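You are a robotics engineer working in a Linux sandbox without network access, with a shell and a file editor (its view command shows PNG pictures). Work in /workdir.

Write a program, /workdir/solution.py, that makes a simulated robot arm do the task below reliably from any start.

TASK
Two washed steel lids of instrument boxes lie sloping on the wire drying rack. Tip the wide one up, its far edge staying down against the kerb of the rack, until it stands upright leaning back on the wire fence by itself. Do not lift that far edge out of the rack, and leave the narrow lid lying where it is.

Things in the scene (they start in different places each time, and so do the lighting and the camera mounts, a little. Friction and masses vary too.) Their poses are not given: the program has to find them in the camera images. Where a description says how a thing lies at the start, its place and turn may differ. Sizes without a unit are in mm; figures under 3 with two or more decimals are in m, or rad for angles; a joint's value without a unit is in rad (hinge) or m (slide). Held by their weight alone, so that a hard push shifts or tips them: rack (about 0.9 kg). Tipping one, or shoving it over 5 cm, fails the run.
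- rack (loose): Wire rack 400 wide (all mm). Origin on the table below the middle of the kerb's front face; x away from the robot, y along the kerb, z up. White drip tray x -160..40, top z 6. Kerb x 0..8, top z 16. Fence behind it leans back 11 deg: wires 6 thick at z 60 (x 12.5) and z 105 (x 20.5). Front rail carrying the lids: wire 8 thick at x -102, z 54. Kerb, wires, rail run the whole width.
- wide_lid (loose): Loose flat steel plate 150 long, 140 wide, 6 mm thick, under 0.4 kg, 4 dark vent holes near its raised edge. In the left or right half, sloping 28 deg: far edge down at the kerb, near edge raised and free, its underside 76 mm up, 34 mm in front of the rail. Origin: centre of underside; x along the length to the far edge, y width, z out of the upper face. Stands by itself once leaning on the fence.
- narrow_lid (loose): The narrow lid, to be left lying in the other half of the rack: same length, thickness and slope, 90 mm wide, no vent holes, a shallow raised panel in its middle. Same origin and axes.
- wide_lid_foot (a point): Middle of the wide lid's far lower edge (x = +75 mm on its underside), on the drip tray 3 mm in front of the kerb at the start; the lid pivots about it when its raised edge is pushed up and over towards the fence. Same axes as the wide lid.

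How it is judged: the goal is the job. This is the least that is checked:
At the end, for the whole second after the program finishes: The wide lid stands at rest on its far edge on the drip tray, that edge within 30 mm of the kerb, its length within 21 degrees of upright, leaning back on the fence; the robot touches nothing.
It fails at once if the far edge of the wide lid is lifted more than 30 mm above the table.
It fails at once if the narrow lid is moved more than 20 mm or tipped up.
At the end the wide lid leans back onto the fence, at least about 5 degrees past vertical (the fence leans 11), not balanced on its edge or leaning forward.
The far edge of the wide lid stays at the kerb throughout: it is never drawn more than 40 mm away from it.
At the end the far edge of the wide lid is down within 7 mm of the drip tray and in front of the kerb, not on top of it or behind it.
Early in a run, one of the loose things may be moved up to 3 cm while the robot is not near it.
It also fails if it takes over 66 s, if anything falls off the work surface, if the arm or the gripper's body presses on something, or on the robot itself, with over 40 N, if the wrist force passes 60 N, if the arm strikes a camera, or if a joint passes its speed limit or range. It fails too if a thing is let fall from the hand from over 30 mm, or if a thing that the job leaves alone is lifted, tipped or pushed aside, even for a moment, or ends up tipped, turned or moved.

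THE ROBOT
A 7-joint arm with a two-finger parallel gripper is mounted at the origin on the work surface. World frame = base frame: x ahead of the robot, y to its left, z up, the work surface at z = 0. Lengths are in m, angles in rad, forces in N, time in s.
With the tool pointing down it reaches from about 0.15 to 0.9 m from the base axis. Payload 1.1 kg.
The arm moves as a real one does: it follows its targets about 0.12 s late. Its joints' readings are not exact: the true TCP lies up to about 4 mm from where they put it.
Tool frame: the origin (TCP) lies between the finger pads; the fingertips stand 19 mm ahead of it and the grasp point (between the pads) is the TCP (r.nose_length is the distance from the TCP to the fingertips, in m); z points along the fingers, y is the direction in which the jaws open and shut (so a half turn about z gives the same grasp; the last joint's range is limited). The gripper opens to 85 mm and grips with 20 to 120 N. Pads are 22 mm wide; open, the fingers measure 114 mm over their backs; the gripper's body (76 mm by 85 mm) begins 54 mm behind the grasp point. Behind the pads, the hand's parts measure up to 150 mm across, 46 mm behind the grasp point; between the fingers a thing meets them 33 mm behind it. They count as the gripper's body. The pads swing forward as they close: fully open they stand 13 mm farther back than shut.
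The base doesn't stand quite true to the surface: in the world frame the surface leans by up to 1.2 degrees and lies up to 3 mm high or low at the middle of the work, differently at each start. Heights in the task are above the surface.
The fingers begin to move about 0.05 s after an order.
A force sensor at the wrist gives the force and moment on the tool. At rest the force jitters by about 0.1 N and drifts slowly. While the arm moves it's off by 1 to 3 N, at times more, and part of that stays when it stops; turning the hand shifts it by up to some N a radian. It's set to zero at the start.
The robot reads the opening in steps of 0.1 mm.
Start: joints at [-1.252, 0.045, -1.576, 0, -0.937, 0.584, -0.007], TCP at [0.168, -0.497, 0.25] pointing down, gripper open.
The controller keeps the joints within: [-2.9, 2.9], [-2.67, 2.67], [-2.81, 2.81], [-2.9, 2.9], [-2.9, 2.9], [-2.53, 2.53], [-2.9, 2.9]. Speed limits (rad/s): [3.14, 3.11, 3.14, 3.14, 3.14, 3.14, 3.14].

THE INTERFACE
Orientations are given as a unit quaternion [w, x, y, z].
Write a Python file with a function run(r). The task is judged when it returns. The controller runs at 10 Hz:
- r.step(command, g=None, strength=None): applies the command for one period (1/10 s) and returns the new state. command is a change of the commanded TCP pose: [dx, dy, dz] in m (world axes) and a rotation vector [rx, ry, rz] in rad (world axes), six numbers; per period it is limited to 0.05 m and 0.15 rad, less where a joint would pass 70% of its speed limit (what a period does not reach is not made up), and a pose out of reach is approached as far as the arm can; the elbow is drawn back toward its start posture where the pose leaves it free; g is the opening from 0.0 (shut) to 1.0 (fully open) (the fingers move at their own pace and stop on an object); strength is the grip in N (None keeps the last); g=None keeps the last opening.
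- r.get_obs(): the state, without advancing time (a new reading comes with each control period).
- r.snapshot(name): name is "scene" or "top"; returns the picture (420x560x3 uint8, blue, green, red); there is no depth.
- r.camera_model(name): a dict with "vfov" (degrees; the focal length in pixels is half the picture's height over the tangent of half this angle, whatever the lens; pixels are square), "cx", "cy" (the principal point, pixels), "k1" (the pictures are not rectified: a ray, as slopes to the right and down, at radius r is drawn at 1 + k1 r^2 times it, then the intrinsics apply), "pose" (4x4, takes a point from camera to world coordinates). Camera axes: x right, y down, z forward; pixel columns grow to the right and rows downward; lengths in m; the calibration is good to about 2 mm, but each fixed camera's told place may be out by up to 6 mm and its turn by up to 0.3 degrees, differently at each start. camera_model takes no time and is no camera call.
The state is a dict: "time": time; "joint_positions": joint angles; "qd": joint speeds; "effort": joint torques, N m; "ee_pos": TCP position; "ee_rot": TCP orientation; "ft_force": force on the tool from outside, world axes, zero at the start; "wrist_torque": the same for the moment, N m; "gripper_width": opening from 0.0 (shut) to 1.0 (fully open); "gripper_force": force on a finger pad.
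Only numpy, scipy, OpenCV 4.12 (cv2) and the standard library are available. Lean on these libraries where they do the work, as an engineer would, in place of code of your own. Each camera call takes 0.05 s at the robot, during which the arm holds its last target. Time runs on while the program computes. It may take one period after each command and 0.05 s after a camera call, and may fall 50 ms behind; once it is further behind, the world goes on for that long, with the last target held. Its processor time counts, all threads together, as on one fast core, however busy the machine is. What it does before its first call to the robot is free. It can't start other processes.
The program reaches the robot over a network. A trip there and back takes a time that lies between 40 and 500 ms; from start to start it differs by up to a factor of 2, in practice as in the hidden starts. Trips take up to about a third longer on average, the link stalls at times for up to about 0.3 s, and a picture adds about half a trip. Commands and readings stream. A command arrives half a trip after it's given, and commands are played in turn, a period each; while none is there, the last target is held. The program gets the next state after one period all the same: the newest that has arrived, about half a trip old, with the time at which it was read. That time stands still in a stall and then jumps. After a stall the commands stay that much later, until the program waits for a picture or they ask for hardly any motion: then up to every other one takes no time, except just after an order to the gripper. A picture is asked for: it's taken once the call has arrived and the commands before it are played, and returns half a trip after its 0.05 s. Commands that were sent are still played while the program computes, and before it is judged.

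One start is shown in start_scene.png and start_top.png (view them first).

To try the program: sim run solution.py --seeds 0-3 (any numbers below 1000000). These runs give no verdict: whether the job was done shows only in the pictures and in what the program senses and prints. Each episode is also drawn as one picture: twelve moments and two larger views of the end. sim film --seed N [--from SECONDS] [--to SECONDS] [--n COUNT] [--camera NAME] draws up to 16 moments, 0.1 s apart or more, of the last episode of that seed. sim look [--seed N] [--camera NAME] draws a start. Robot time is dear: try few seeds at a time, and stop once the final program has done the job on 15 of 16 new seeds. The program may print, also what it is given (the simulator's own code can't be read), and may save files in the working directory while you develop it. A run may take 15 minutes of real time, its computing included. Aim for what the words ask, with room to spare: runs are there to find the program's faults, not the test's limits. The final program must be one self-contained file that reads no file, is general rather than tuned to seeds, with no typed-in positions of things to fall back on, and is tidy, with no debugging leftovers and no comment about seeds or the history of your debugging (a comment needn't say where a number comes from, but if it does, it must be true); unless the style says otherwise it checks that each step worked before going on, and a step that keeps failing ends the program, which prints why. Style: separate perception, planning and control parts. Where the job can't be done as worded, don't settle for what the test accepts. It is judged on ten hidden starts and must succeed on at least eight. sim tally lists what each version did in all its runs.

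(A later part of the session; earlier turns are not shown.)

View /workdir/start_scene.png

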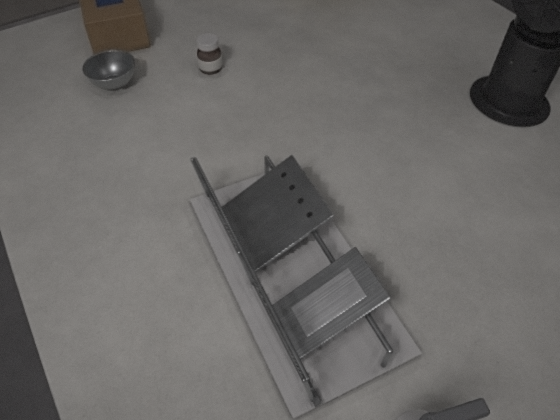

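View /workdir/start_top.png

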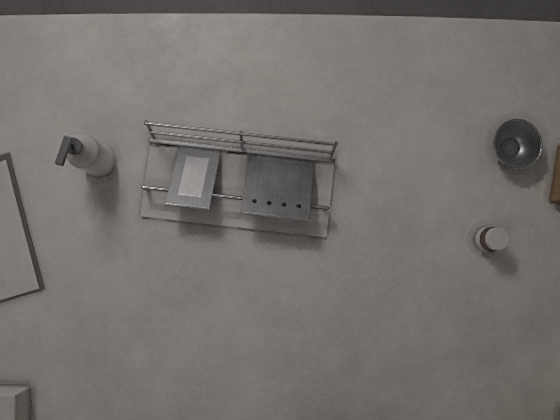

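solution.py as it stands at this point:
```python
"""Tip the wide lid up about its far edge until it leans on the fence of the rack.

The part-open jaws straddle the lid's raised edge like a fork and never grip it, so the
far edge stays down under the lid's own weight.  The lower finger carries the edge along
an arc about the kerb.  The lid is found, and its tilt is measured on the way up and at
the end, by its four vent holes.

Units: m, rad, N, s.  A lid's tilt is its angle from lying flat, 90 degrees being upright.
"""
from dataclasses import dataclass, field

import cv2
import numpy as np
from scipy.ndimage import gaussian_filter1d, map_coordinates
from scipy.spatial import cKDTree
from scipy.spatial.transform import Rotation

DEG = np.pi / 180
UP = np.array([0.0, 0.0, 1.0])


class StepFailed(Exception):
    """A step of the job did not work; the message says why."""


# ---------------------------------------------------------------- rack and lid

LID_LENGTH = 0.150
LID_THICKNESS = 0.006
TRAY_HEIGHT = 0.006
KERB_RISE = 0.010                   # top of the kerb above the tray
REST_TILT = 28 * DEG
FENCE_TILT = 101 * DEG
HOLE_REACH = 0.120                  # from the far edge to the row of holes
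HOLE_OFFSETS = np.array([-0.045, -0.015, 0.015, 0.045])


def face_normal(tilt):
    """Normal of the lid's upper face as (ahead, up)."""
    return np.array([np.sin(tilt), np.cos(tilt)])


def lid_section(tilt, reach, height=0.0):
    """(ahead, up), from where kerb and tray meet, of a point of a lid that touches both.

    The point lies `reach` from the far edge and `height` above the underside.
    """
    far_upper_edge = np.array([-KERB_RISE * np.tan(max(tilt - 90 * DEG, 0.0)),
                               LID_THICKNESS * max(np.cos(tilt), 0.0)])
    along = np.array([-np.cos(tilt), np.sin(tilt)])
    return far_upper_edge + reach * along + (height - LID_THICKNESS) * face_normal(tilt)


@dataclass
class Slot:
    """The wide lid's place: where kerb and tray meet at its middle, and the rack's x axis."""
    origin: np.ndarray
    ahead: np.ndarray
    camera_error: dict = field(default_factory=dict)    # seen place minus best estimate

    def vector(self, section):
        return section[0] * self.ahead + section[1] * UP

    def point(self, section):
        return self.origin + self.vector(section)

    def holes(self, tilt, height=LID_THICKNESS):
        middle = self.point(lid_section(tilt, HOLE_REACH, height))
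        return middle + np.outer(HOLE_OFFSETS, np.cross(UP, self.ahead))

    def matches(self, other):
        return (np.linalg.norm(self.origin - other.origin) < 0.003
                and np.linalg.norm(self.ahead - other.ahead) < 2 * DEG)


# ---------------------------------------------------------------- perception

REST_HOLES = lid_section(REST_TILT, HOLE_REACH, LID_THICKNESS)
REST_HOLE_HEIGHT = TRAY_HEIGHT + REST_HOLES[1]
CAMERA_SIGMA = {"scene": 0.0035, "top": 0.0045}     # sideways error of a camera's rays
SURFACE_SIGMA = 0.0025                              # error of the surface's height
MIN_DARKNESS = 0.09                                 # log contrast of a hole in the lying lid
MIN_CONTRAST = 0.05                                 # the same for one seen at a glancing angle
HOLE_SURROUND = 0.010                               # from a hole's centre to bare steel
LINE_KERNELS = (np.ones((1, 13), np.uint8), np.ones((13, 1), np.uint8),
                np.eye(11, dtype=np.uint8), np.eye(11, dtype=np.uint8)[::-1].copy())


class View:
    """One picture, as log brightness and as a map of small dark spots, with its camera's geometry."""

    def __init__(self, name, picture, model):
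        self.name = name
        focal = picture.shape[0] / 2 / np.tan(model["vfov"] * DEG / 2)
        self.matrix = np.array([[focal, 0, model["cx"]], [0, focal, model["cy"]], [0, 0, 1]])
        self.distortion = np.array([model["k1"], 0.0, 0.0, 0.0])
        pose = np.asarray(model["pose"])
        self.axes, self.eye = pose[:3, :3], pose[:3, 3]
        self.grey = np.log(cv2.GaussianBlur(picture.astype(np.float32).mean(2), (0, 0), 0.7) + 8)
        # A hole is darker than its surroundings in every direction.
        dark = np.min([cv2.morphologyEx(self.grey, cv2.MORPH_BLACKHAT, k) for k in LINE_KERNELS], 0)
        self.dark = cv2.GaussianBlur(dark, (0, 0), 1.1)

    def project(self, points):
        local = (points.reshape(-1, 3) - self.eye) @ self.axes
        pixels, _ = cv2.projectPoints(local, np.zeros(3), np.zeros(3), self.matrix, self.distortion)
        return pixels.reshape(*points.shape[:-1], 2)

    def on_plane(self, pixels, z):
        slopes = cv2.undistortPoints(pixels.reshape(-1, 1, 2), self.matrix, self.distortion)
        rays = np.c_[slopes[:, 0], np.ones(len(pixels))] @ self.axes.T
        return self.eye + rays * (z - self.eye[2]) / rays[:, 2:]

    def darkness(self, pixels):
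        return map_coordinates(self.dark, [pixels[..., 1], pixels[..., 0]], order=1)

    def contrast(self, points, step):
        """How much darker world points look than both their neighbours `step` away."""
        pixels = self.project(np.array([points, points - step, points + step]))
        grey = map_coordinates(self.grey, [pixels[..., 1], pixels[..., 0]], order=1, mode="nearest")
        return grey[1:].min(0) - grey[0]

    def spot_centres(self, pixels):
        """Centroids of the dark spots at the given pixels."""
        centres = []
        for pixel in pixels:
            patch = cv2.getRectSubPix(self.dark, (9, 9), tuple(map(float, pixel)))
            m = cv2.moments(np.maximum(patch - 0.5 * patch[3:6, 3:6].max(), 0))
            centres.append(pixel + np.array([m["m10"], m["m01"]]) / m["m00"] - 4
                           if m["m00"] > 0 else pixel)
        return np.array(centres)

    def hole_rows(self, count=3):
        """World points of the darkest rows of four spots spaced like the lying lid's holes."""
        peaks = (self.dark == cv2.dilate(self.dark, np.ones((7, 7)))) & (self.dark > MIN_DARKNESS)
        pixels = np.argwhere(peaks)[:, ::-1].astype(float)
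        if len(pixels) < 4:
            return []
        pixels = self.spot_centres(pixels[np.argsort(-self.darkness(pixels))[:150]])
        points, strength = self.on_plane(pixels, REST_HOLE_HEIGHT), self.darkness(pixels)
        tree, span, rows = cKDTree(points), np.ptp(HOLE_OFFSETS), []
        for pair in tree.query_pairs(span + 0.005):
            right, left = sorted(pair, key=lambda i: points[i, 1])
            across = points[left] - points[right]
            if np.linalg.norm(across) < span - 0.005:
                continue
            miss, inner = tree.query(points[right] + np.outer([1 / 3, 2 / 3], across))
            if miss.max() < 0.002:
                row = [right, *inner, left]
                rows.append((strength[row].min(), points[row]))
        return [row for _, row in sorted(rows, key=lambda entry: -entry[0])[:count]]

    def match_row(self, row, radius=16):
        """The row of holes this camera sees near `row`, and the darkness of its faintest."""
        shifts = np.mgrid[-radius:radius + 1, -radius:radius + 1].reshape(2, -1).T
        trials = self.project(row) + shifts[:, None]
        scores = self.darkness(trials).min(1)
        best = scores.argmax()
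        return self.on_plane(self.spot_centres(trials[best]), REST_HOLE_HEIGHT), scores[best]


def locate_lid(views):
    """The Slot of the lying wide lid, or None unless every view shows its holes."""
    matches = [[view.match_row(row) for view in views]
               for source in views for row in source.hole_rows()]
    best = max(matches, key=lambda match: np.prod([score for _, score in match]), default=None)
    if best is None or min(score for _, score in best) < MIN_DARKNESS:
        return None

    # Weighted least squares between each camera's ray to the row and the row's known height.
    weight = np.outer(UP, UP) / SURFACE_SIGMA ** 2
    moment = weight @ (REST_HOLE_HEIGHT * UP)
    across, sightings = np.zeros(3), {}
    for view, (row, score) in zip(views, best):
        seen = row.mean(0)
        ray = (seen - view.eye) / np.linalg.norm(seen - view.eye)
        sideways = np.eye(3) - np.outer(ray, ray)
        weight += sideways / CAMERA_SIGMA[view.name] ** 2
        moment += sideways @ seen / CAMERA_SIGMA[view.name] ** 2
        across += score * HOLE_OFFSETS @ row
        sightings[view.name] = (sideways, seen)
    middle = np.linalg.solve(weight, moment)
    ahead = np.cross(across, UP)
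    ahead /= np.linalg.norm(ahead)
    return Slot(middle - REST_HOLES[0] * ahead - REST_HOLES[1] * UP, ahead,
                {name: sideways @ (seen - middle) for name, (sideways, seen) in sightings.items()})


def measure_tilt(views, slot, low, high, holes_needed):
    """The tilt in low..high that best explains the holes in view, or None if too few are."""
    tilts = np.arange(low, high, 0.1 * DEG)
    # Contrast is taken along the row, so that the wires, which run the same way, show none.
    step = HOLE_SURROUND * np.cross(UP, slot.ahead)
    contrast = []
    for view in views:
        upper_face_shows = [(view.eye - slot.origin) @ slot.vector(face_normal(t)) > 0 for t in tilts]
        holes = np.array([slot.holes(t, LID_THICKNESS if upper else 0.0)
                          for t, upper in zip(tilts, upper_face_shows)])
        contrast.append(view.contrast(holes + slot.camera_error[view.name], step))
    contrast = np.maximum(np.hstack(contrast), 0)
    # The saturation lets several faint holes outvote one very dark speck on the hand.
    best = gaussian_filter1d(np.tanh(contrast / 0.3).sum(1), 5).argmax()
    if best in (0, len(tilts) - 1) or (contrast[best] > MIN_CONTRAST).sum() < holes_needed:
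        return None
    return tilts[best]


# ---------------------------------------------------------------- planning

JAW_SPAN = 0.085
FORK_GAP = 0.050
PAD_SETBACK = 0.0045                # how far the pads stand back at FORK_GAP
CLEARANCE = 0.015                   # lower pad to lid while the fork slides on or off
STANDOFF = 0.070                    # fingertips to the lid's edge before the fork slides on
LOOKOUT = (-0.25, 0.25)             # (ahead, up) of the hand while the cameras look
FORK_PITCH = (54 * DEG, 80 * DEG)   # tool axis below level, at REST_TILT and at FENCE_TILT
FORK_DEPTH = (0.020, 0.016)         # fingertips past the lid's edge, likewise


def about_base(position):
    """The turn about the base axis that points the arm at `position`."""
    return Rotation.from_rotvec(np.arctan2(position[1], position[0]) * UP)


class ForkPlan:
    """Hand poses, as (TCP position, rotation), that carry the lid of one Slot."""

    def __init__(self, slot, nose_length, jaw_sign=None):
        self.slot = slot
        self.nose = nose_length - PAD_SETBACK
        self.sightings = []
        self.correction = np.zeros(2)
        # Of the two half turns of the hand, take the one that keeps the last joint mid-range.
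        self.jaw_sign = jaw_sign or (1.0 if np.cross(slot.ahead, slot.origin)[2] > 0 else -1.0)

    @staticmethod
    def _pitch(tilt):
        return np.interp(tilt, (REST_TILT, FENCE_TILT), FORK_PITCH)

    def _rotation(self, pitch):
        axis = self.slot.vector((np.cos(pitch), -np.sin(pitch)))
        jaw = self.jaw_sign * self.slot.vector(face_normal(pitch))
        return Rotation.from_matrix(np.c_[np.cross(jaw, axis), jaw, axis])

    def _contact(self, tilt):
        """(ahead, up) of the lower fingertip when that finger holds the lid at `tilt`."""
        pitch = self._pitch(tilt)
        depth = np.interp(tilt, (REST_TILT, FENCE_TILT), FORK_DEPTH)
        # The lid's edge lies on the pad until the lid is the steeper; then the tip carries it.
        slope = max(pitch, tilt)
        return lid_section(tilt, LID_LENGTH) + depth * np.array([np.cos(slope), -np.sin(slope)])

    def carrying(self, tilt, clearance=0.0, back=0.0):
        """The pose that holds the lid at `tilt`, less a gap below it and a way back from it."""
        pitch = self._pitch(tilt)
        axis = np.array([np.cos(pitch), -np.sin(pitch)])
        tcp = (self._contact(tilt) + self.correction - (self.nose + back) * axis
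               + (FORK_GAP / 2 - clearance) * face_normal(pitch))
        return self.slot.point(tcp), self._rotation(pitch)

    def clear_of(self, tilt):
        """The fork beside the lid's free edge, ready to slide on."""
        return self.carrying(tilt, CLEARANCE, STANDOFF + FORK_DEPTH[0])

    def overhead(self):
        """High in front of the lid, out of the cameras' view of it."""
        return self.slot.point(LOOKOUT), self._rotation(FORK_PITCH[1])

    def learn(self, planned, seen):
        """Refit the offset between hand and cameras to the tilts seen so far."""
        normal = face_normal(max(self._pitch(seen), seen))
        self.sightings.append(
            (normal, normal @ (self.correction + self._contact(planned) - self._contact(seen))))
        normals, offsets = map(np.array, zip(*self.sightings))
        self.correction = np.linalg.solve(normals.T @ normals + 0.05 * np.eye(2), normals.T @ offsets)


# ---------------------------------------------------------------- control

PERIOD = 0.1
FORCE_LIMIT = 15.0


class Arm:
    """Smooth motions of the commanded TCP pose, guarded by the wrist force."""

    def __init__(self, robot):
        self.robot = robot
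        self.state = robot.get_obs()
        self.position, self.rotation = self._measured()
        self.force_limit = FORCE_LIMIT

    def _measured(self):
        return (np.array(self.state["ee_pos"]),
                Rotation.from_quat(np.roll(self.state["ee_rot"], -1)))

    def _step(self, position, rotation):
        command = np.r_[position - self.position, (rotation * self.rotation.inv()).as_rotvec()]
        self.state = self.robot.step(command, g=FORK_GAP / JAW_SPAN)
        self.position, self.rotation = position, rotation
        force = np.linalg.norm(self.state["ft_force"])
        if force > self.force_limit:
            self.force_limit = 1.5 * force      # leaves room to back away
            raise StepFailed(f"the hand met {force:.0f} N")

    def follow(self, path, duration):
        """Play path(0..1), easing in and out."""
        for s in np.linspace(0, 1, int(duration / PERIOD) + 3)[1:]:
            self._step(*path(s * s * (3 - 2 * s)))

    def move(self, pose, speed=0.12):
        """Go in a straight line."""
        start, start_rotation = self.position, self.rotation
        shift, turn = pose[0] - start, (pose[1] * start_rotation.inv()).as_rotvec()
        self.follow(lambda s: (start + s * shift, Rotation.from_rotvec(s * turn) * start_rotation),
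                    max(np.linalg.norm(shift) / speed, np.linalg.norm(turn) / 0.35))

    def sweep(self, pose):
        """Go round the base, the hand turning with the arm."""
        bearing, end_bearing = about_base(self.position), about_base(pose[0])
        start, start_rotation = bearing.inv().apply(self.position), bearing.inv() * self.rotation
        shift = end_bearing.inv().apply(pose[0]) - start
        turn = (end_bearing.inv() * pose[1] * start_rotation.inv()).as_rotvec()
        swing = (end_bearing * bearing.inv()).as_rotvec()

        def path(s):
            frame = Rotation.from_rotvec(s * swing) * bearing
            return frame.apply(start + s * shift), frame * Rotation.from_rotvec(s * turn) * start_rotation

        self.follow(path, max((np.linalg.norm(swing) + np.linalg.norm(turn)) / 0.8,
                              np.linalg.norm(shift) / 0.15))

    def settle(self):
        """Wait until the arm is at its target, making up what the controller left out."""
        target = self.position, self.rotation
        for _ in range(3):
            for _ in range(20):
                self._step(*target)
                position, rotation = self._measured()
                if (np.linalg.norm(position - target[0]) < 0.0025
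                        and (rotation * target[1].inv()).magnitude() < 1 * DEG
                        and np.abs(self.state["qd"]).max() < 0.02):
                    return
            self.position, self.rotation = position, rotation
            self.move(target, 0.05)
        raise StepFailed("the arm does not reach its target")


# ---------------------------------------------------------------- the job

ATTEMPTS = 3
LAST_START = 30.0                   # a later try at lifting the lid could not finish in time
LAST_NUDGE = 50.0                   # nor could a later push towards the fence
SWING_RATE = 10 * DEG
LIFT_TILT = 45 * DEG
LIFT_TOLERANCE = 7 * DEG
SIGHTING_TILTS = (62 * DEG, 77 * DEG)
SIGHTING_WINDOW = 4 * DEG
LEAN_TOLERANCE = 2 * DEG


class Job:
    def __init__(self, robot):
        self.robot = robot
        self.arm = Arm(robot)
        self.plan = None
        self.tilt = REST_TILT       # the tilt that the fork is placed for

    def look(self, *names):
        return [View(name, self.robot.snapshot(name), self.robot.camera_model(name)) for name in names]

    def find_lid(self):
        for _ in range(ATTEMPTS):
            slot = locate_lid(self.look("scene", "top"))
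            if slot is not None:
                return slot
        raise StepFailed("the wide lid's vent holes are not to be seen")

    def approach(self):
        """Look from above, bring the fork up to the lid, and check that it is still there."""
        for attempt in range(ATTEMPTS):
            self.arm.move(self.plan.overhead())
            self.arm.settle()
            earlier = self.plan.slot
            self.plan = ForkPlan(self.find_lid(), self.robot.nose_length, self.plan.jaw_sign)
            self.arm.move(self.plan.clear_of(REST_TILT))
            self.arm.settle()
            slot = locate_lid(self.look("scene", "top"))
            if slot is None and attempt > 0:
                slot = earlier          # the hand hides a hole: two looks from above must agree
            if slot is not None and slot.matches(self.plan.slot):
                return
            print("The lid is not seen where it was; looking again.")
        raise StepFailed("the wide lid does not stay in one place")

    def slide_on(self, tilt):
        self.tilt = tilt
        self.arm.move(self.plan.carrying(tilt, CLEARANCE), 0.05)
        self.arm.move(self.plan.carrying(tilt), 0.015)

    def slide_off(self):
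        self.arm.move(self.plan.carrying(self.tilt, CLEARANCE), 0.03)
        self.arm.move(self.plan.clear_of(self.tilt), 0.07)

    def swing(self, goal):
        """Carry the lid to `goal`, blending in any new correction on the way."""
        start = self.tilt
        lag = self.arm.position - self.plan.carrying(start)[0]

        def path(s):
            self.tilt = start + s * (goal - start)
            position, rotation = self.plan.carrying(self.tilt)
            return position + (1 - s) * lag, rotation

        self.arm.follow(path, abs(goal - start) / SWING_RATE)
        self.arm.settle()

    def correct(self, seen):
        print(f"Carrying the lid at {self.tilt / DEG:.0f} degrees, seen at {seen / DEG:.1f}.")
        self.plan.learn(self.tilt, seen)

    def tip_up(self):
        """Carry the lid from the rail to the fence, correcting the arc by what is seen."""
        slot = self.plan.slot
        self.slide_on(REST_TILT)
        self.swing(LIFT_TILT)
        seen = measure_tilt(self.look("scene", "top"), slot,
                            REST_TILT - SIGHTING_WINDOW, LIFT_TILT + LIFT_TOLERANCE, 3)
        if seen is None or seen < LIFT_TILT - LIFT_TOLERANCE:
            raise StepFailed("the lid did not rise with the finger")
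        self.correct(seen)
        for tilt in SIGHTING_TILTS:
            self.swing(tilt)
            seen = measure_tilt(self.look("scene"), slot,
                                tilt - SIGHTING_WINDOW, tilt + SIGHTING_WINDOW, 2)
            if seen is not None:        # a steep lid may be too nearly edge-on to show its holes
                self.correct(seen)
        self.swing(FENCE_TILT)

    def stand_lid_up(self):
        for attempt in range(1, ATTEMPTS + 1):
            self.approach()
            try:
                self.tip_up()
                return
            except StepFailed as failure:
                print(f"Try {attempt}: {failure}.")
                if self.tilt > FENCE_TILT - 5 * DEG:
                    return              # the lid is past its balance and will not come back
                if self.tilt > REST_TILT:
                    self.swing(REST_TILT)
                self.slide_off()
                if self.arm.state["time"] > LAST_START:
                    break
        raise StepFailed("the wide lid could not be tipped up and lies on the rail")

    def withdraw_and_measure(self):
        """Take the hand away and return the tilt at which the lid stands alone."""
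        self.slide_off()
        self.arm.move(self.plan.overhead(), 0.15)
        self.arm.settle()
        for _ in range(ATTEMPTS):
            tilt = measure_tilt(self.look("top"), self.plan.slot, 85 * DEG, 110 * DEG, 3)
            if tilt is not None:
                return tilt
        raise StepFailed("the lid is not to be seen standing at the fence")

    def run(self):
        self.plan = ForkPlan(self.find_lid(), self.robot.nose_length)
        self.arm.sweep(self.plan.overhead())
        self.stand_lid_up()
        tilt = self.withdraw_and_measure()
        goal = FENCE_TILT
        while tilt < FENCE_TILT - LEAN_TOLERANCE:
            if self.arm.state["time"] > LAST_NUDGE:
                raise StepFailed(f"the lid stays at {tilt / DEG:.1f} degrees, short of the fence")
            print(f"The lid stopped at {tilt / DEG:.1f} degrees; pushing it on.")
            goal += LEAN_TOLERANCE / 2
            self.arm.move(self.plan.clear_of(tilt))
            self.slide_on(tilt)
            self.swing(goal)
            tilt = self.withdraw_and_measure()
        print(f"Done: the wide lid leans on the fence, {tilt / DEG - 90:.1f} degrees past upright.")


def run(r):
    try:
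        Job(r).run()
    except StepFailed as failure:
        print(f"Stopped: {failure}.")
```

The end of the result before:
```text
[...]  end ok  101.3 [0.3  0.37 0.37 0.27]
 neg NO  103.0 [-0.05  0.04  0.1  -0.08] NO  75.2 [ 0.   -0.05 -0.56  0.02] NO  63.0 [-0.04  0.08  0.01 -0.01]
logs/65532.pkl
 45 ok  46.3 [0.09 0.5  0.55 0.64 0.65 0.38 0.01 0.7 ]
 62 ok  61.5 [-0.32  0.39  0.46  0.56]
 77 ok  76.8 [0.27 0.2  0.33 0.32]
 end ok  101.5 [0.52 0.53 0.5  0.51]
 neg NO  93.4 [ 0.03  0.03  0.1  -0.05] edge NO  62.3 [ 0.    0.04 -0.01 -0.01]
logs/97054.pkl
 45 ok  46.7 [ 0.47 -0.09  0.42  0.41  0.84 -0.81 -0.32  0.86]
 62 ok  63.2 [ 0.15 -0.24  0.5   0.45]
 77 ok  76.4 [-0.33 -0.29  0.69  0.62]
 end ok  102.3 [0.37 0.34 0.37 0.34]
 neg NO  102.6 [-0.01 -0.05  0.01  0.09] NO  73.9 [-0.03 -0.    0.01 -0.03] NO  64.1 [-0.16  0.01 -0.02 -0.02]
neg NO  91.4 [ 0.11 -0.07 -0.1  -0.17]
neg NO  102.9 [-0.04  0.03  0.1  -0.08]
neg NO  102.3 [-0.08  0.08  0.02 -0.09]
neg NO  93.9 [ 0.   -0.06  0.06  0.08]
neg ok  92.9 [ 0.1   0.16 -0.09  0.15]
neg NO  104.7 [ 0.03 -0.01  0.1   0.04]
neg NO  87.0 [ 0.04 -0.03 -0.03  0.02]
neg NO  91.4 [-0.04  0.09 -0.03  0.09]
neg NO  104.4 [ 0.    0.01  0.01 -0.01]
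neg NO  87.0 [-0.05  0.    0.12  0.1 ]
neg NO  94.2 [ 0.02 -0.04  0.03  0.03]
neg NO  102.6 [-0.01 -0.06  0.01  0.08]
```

```bash
cd /workdir; sed -i 's/85 \* DEG, 110 \* DEG, 3)/85 * DEG, 110 * DEG, 4)/' solution.py; sim run solution.py --seeds 100-107
```

```text
seed 100: ran (28.42 s)
  peaks (forces smoothed over 0.04 s; joint_speed as a share of its limit): {'wrist_N': 1.55, 'joint_speed': 0.22}
  printed:
    Carrying the lid at 45 degrees, seen at 44.7.
    Carrying the lid at 62 degrees, seen at 62.4.
    Carrying the lid at 77 degrees, seen at 77.2.
    Done: the wide lid leans on the fence, 11.4 degrees past upright.
seed 101: ran (27.17 s)
  peaks (forces smoothed over 0.04 s; joint_speed as a share of its limit): {'wrist_N': 3.19, 'joint_speed': 0.18}
  printed:
    Carrying the lid at 45 degrees, seen at 46.5.
    Carrying the lid at 62 degrees, seen at 61.9.
    Carrying the lid at 77 degrees, seen at 77.1.
    Done: the wide lid leans on the fence, 12.2 degrees past upright.
seed 102: ran (28.96 s)
  peaks (forces smoothed over 0.04 s; joint_speed as a share of its limit): {'wrist_N': 2.28, 'joint_speed': 0.2}
  printed:
    Carrying the lid at 45 degrees, seen at 46.8.
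    Carrying the lid at 62 degrees, seen at 62.3.
    Carrying the lid at 77 degrees, seen at 76.4.
    Done: the wide lid leans on the fence, 12.6 degrees past upright.
seed 103: ran (27.15 s)
  peaks (forces smoothed over 0.04 s; joint_speed as a share of its limit): {'wrist_N': 2.52, 'joint_speed': 0.19}
  printed:
    Carrying the lid at 45 degrees, seen at 49.4.
    Carrying the lid at 62 degrees, seen at 61.8.
    Carrying the lid at 77 degrees, seen at 75.2.
    Done: the wide lid leans on the fence, 12.4 degrees past upright.
seed 104: ran (28.22 s)
  peaks (forces smoothed over 0.04 s; joint_speed as a share of its limit): {'wrist_N': 1.58, 'joint_speed': 0.24}
  printed:
    Carrying the lid at 45 degrees, seen at 42.7.
    Carrying the lid at 62 degrees, seen at 63.4.
    Carrying the lid at 77 degrees, seen at 77.2.
    Done: the wide lid leans on the fence, 11.3 degrees past upright.
seed 105: ran (28.83 s)
  peaks (forces smoothed over 0.04 s; joint_speed as a share of its limit): {'wrist_N': 2.89, 'joint_speed': 0.18}
  printed:
    Carrying the lid at 45 degrees, seen at 45.2.
    Carrying the lid at 62 degrees, seen at 62.3.
    Carrying the lid at 77 degrees, seen at 77.5.
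    Done: the wide lid leans on the fence, 11.4 degrees past upright.
seed 106: ran (27.67 s, 0.12 s of it while the program computed)
  peaks (forces smoothed over 0.04 s; joint_speed as a share of its limit): {'wrist_N': 2.29, 'joint_speed': 0.19}
  printed:
    Carrying the lid at 45 degrees, seen at 45.8.
    Carrying the lid at 62 degrees, seen at 61.7.
    Carrying the lid at 77 degrees, seen at 76.8.
    Done: the wide lid leans on the fence, 10.9 degrees past upright.
seed 107: ran (26.77 s, 0.12 s of it while the program computed)
  peaks (forces smoothed over 0.04 s; joint_speed as a share of its limit): {'wrist_N': 3.58, 'joint_speed': 0.18}
  printed:
    Carrying the lid at 45 degrees, seen at 46.0.
    Carrying the lid at 62 degrees, seen at 62.9.
    Carrying the lid at 77 degrees, seen at 77.0.
    Done: the wide lid leans on the fence, 11.8 degrees past upright.
seed 100 drawn, picture: /workdir/pics/film_30_100.png
seed 101 drawn, picture: /workdir/pics/film_30_101.png
seed 102 drawn, picture: /workdir/pics/film_30_102.png
seed 103 drawn, picture: /workdir/pics/film_30_103.png
seed 104 drawn, picture: /workdir/pics/film_30_104.png
seed 105 drawn, picture: /workdir/pics/film_30_105.png
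seed 106 drawn, picture: /workdir/pics/film_30_106.png
seed 107 drawn, picture: /workdir/pics/film_30_107.png
8 run
```

```bash
cd /workdir; cat > ends.py <<'E'
import cv2,glob,sys,numpy as np
R=[]
for s in sys.argv[1:]:
    im=cv2.imread(glob.glob('pics/film_*_%s.png'%s)[0]);a=np.hstack([im[755:1015,130:560],cv2.resize(im[715:1125,720:1150],(273,260)),cv2.resize(im[20:225,60:275],(273,260))])
    a=cv2.convertScaleAbs(a,alpha=1.5);cv2.putText(a,s,(5,20),0,.7,(0,255,255));R.append(a)
cv2.imwrite('z.png',np.vstack([np.hstack(R[i:i+2]) for i in range(0,len(R),2)]))
E
python3 ends.py 100 101 102 103 104 105 106 107; sim tally | tail -3
```

View /workdir/z.png

```text
version 7, fc.py: 1 runs, on seeds 9; peak wrist force 1 N, highest fall 0 mm, largest shift of a thing to be left alone 0 mm
version 8, fb.py: 1 runs, on seeds 14; peak wrist force 2 N, highest fall 0 mm, largest shift of a thing to be left alone 0 mm
version 9, solution.py as it stands: 8 runs, on seeds 100-107; peak wrist force 4 N, highest fall 0 mm, largest shift of a thing to be left alone 2 mm
```

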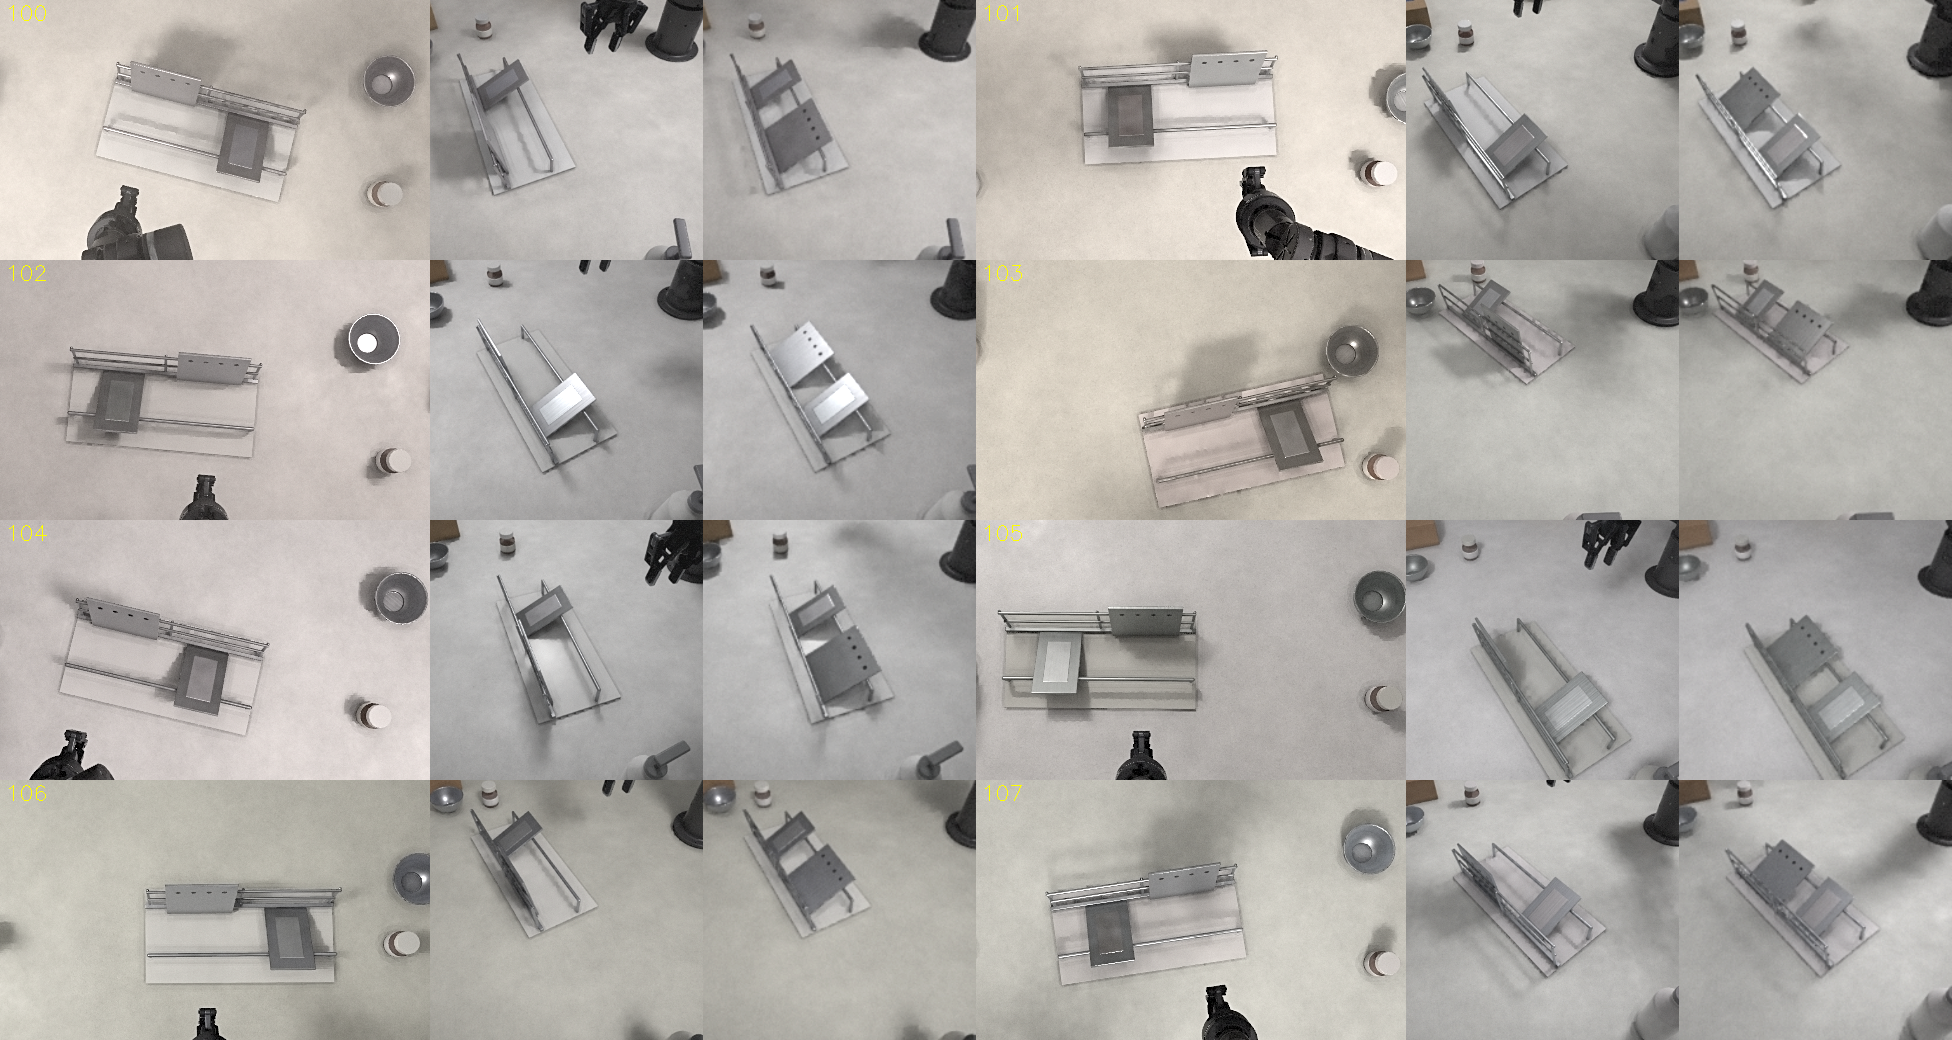

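```bash
cd /workdir; sim run solution.py --seeds 108-115 | grep -v -e drawn -e printed; python3 ends.py 108 109 110 111 112 113 114 115; sim tally | tail -1
```

View /workdir/z.png

```bash
cd /workdir; sed -n '/^# -* the job/,$p' solution.py
```

```text
seed 108: ran (27.47 s)
  peaks (forces smoothed over 0.04 s; joint_speed as a share of its limit): {'wrist_N': 3.44, 'joint_speed': 0.2}
    Carrying the lid at 45 degrees, seen at 43.6.
    Carrying the lid at 62 degrees, seen at 62.1.
    Carrying the lid at 77 degrees, seen at 77.0.
    Done: the wide lid leans on the fence, 11.4 degrees past upright.
seed 109: ran (28.73 s)
  peaks (forces smoothed over 0.04 s; joint_speed as a share of its limit): {'wrist_N': 2.11, 'joint_speed': 0.22}
    Carrying the lid at 45 degrees, seen at 43.3.
    Carrying the lid at 62 degrees, seen at 62.2.
    Carrying the lid at 77 degrees, seen at 77.6.
    Done: the wide lid leans on the fence, 11.2 degrees past upright.
seed 110: ran (29.34 s)
  peaks (forces smoothed over 0.04 s; joint_speed as a share of its limit): {'wrist_N': 3.1, 'joint_speed': 0.24}
    Carrying the lid at 45 degrees, seen at 44.2.
    Carrying the lid at 62 degrees, seen at 61.7.
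    Carrying the lid at 77 degrees, seen at 75.4.
    Done: the wide lid leans on the fence, 11.7 degrees past upright.
seed 111: ran (27.07 s)
  peaks (forces smoothed over 0.04 s; joint_speed as a share of its limit): {'wrist_N': 2.53, 'joint_speed': 0.18}
    Carrying the lid at 45 degrees, seen at 42.7.
    Carrying the lid at 62 degrees, seen at 62.9.
    Carrying the lid at 77 degrees, seen at 77.7.
    Done: the wide lid leans on the fence, 11.7 degrees past upright.
seed 112: ran (30.27 s, 0.11 s of it while the program computed)
  peaks (forces smoothed over 0.04 s; joint_speed as a share of its limit): {'wrist_N': 2.74, 'joint_speed': 0.27}
    Carrying the lid at 45 degrees, seen at 46.5.
    Carrying the lid at 62 degrees, seen at 61.7.
    Carrying the lid at 77 degrees, seen at 76.9.
    Done: the wide lid leans on the fence, 11.7 degrees past upright.
seed 113: ran (27.13 s)
  peaks (forces smoothed over 0.04 s; joint_speed as a share of its limit): {'wrist_N': 2.5, 'joint_speed': 0.18}
    Carrying the lid at 45 degrees, seen at 45.0.
    Carrying the lid at 62 degrees, seen at 61.9.
    Carrying the lid at 77 degrees, seen at 77.5.
    Done: the wide lid leans on the fence, 11.3 degrees past upright.
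seed 114: ran (27.82 s, 0.05 s of it while the program computed)
  peaks (forces smoothed over 0.04 s; joint_speed as a share of its limit): {'wrist_N': 1.74, 'joint_speed': 0.19}
    Carrying the lid at 45 degrees, seen at 45.3.
    Carrying the lid at 62 degrees, seen at 61.0.
    Carrying the lid at 77 degrees, seen at 76.4.
    Done: the wide lid leans on the fence, 11.2 degrees past upright.
seed 115: ran (29.97 s)
  peaks (forces smoothed over 0.04 s; joint_speed as a share of its limit): {'wrist_N': 2.06, 'joint_speed': 0.17}
    Carrying the lid at 45 degrees, seen at 46.1.
    Carrying the lid at 62 degrees, seen at 61.3.
    Carrying the lid at 77 degrees, seen at 77.6.
    Done: the wide lid leans on the fence, 12.2 degrees past upright.
8 run
version 9, solution.py as it stands: 16 runs, on seeds 100-115; peak wrist force 4 N, highest fall 0 mm, largest shift of a thing to be left alone 2 mm
```

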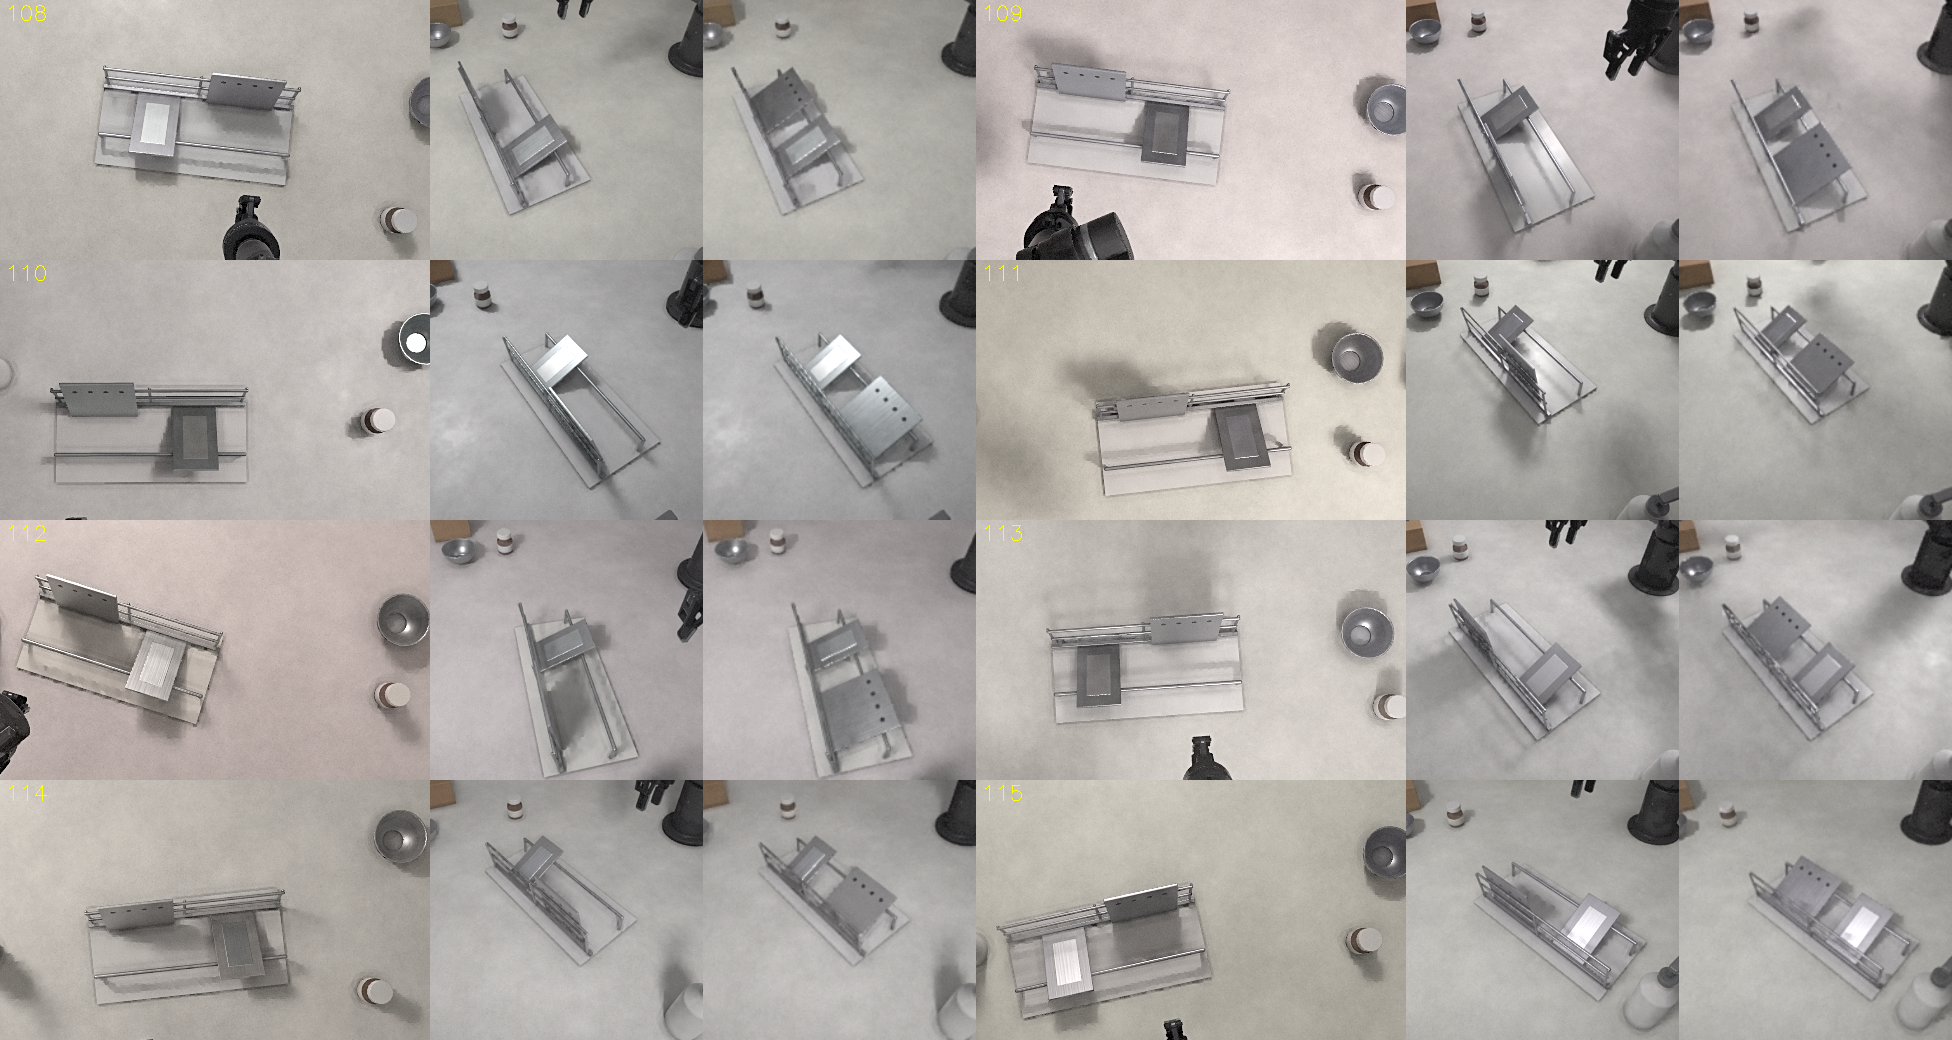

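```text
# ---------------------------------------------------------------- the job

ATTEMPTS = 3
LAST_START = 30.0                   # a later try at lifting the lid could not finish in time
LAST_NUDGE = 50.0                   # nor could a later push towards the fence
SWING_RATE = 10 * DEG
LIFT_TILT = 45 * DEG
LIFT_TOLERANCE = 7 * DEG
SIGHTING_TILTS = (62 * DEG, 77 * DEG)
SIGHTING_WINDOW = 4 * DEG
LEAN_TOLERANCE = 2 * DEG


class Job:
    def __init__(self, robot):
        self.robot = robot
        self.arm = Arm(robot)
        self.plan = None
        self.tilt = REST_TILT       # the tilt that the fork is placed for

    def look(self, *names):
        return [View(name, self.robot.snapshot(name), self.robot.camera_model(name)) for name in names]

    def find_lid(self):
        for _ in range(ATTEMPTS):
            slot = locate_lid(self.look("scene", "top"))
            if slot is not None:
                return slot
        raise StepFailed("the wide lid's vent holes are not to be seen")

    def approach(self):
        """Look from above, bring the fork up to the lid, and check that it is still there."""
        for attempt in range(ATTEMPTS):
            self.arm.move(self.plan.overhead())
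            self.arm.settle()
            earlier = self.plan.slot
            self.plan = ForkPlan(self.find_lid(), self.robot.nose_length, self.plan.jaw_sign)
            self.arm.move(self.plan.clear_of(REST_TILT))
            self.arm.settle()
            slot = locate_lid(self.look("scene", "top"))
            if slot is None and attempt > 0:
                slot = earlier          # the hand hides a hole: two looks from above must agree
            if slot is not None and slot.matches(self.plan.slot):
                return
            print("The lid is not seen where it was; looking again.")
        raise StepFailed("the wide lid does not stay in one place")

    def slide_on(self, tilt):
        self.tilt = tilt
        self.arm.move(self.plan.carrying(tilt, CLEARANCE), 0.05)
        self.arm.move(self.plan.carrying(tilt), 0.015)

    def slide_off(self):
        self.arm.move(self.plan.carrying(self.tilt, CLEARANCE), 0.03)
        self.arm.move(self.plan.clear_of(self.tilt), 0.07)

    def swing(self, goal):
        """Carry the lid to `goal`, blending in any new correction on the way."""
        start = self.tilt
        lag = self.arm.position - self.plan.carrying(start)[0]

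        def path(s):
            self.tilt = start + s * (goal - start)
            position, rotation = self.plan.carrying(self.tilt)
            return position + (1 - s) * lag, rotation

        self.arm.follow(path, abs(goal - start) / SWING_RATE)
        self.arm.settle()

    def correct(self, seen):
        print(f"Carrying the lid at {self.tilt / DEG:.0f} degrees, seen at {seen / DEG:.1f}.")
        self.plan.learn(self.tilt, seen)

    def tip_up(self):
        """Carry the lid from the rail to the fence, correcting the arc by what is seen."""
        slot = self.plan.slot
        self.slide_on(REST_TILT)
        self.swing(LIFT_TILT)
        seen = measure_tilt(self.look("scene", "top"), slot,
                            REST_TILT - SIGHTING_WINDOW, LIFT_TILT + LIFT_TOLERANCE, 3)
        if seen is None or seen < LIFT_TILT - LIFT_TOLERANCE:
            raise StepFailed("the lid did not rise with the finger")
        self.correct(seen)
        for tilt in SIGHTING_TILTS:
            self.swing(tilt)
            seen = measure_tilt(self.look("scene"), slot,
                                tilt - SIGHTING_WINDOW, tilt + SIGHTING_WINDOW, 2)
            if seen is not None:        # a steep lid may be too nearly edge-on to show its holes
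                self.correct(seen)
        self.swing(FENCE_TILT)

    def stand_lid_up(self):
        for attempt in range(1, ATTEMPTS + 1):
            self.approach()
            try:
                self.tip_up()
                return
            except StepFailed as failure:
                print(f"Try {attempt}: {failure}.")
                if self.tilt > FENCE_TILT - 5 * DEG:
                    return              # the lid is past its balance and will not come back
                if self.tilt > REST_TILT:
                    self.swing(REST_TILT)
                self.slide_off()
                if self.arm.state["time"] > LAST_START:
                    break
        raise StepFailed("the wide lid could not be tipped up and lies on the rail")

    def withdraw_and_measure(self):
        """Take the hand away and return the tilt at which the lid stands alone."""
        self.slide_off()
        self.arm.move(self.plan.overhead(), 0.15)
        self.arm.settle()
        for _ in range(ATTEMPTS):
            tilt = measure_tilt(self.look("top"), self.plan.slot, 85 * DEG, 110 * DEG, 4)
            if tilt is not None:
                return tilt
        raise StepFailed("the lid is not to be seen standing at the fence")

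    def run(self):
        self.plan = ForkPlan(self.find_lid(), self.robot.nose_length)
        self.arm.sweep(self.plan.overhead())
        self.stand_lid_up()
        tilt = self.withdraw_and_measure()
        goal = FENCE_TILT
        while tilt < FENCE_TILT - LEAN_TOLERANCE:
            if self.arm.state["time"] > LAST_NUDGE:
                raise StepFailed(f"the lid stays at {tilt / DEG:.1f} degrees, short of the fence")
            print(f"The lid stopped at {tilt / DEG:.1f} degrees; pushing it on.")
            goal += LEAN_TOLERANCE / 2
            self.arm.move(self.plan.clear_of(tilt))
            self.slide_on(tilt)
            self.swing(goal)
            tilt = self.withdraw_and_measure()
        print(f"Done: the wide lid leans on the fence, {tilt / DEG - 90:.1f} degrees past upright.")


def run(r):
    try:
        Job(r).run()
    except StepFailed as failure:
        print(f"Stopped: {failure}.")
```

View /workdir/pics/film_20_14.png

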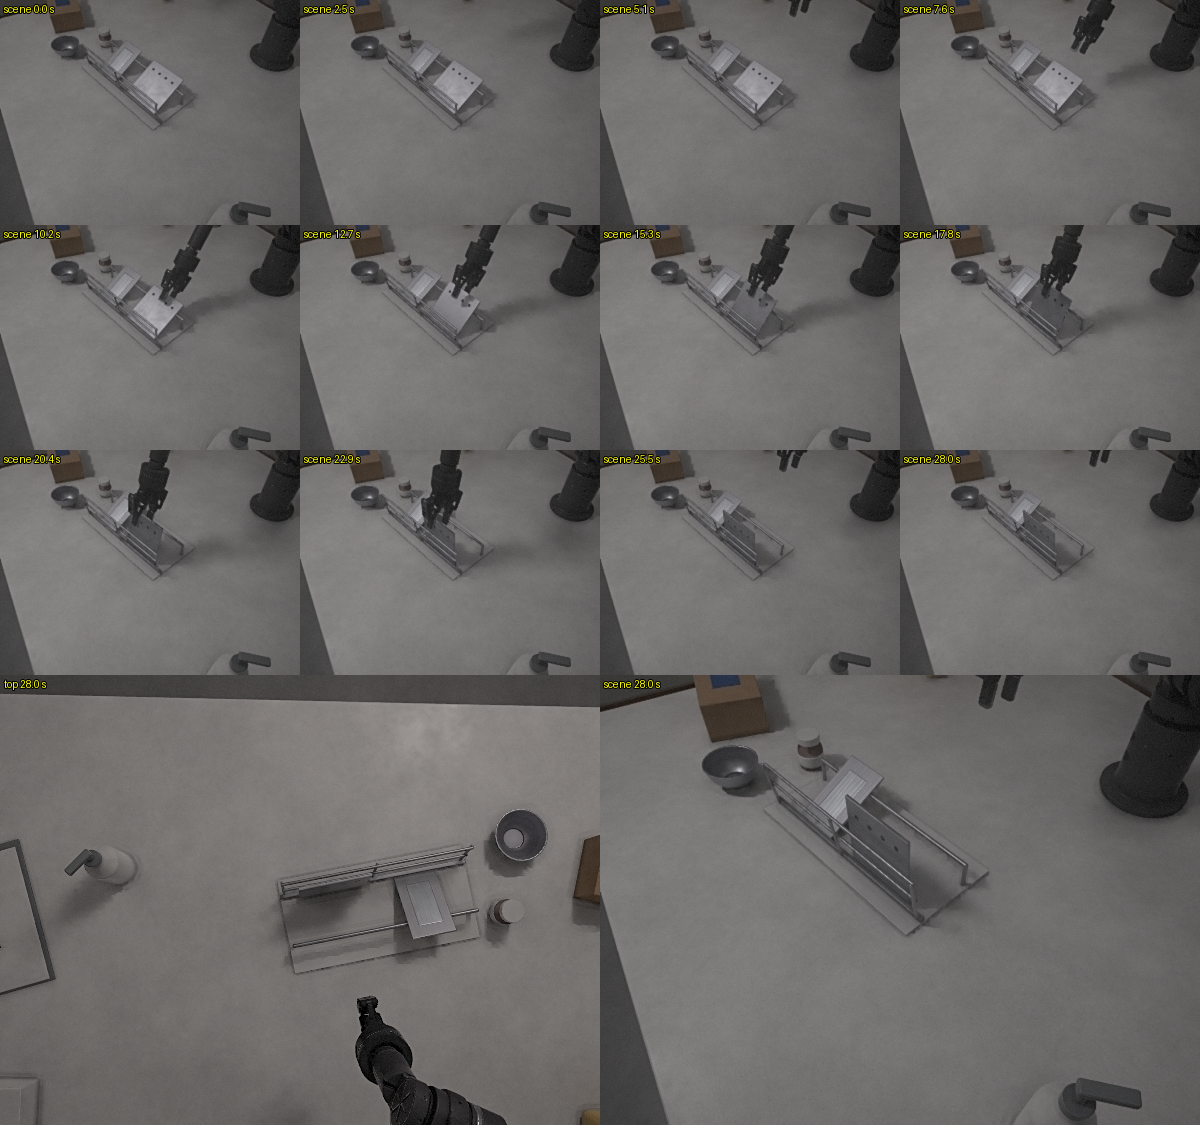

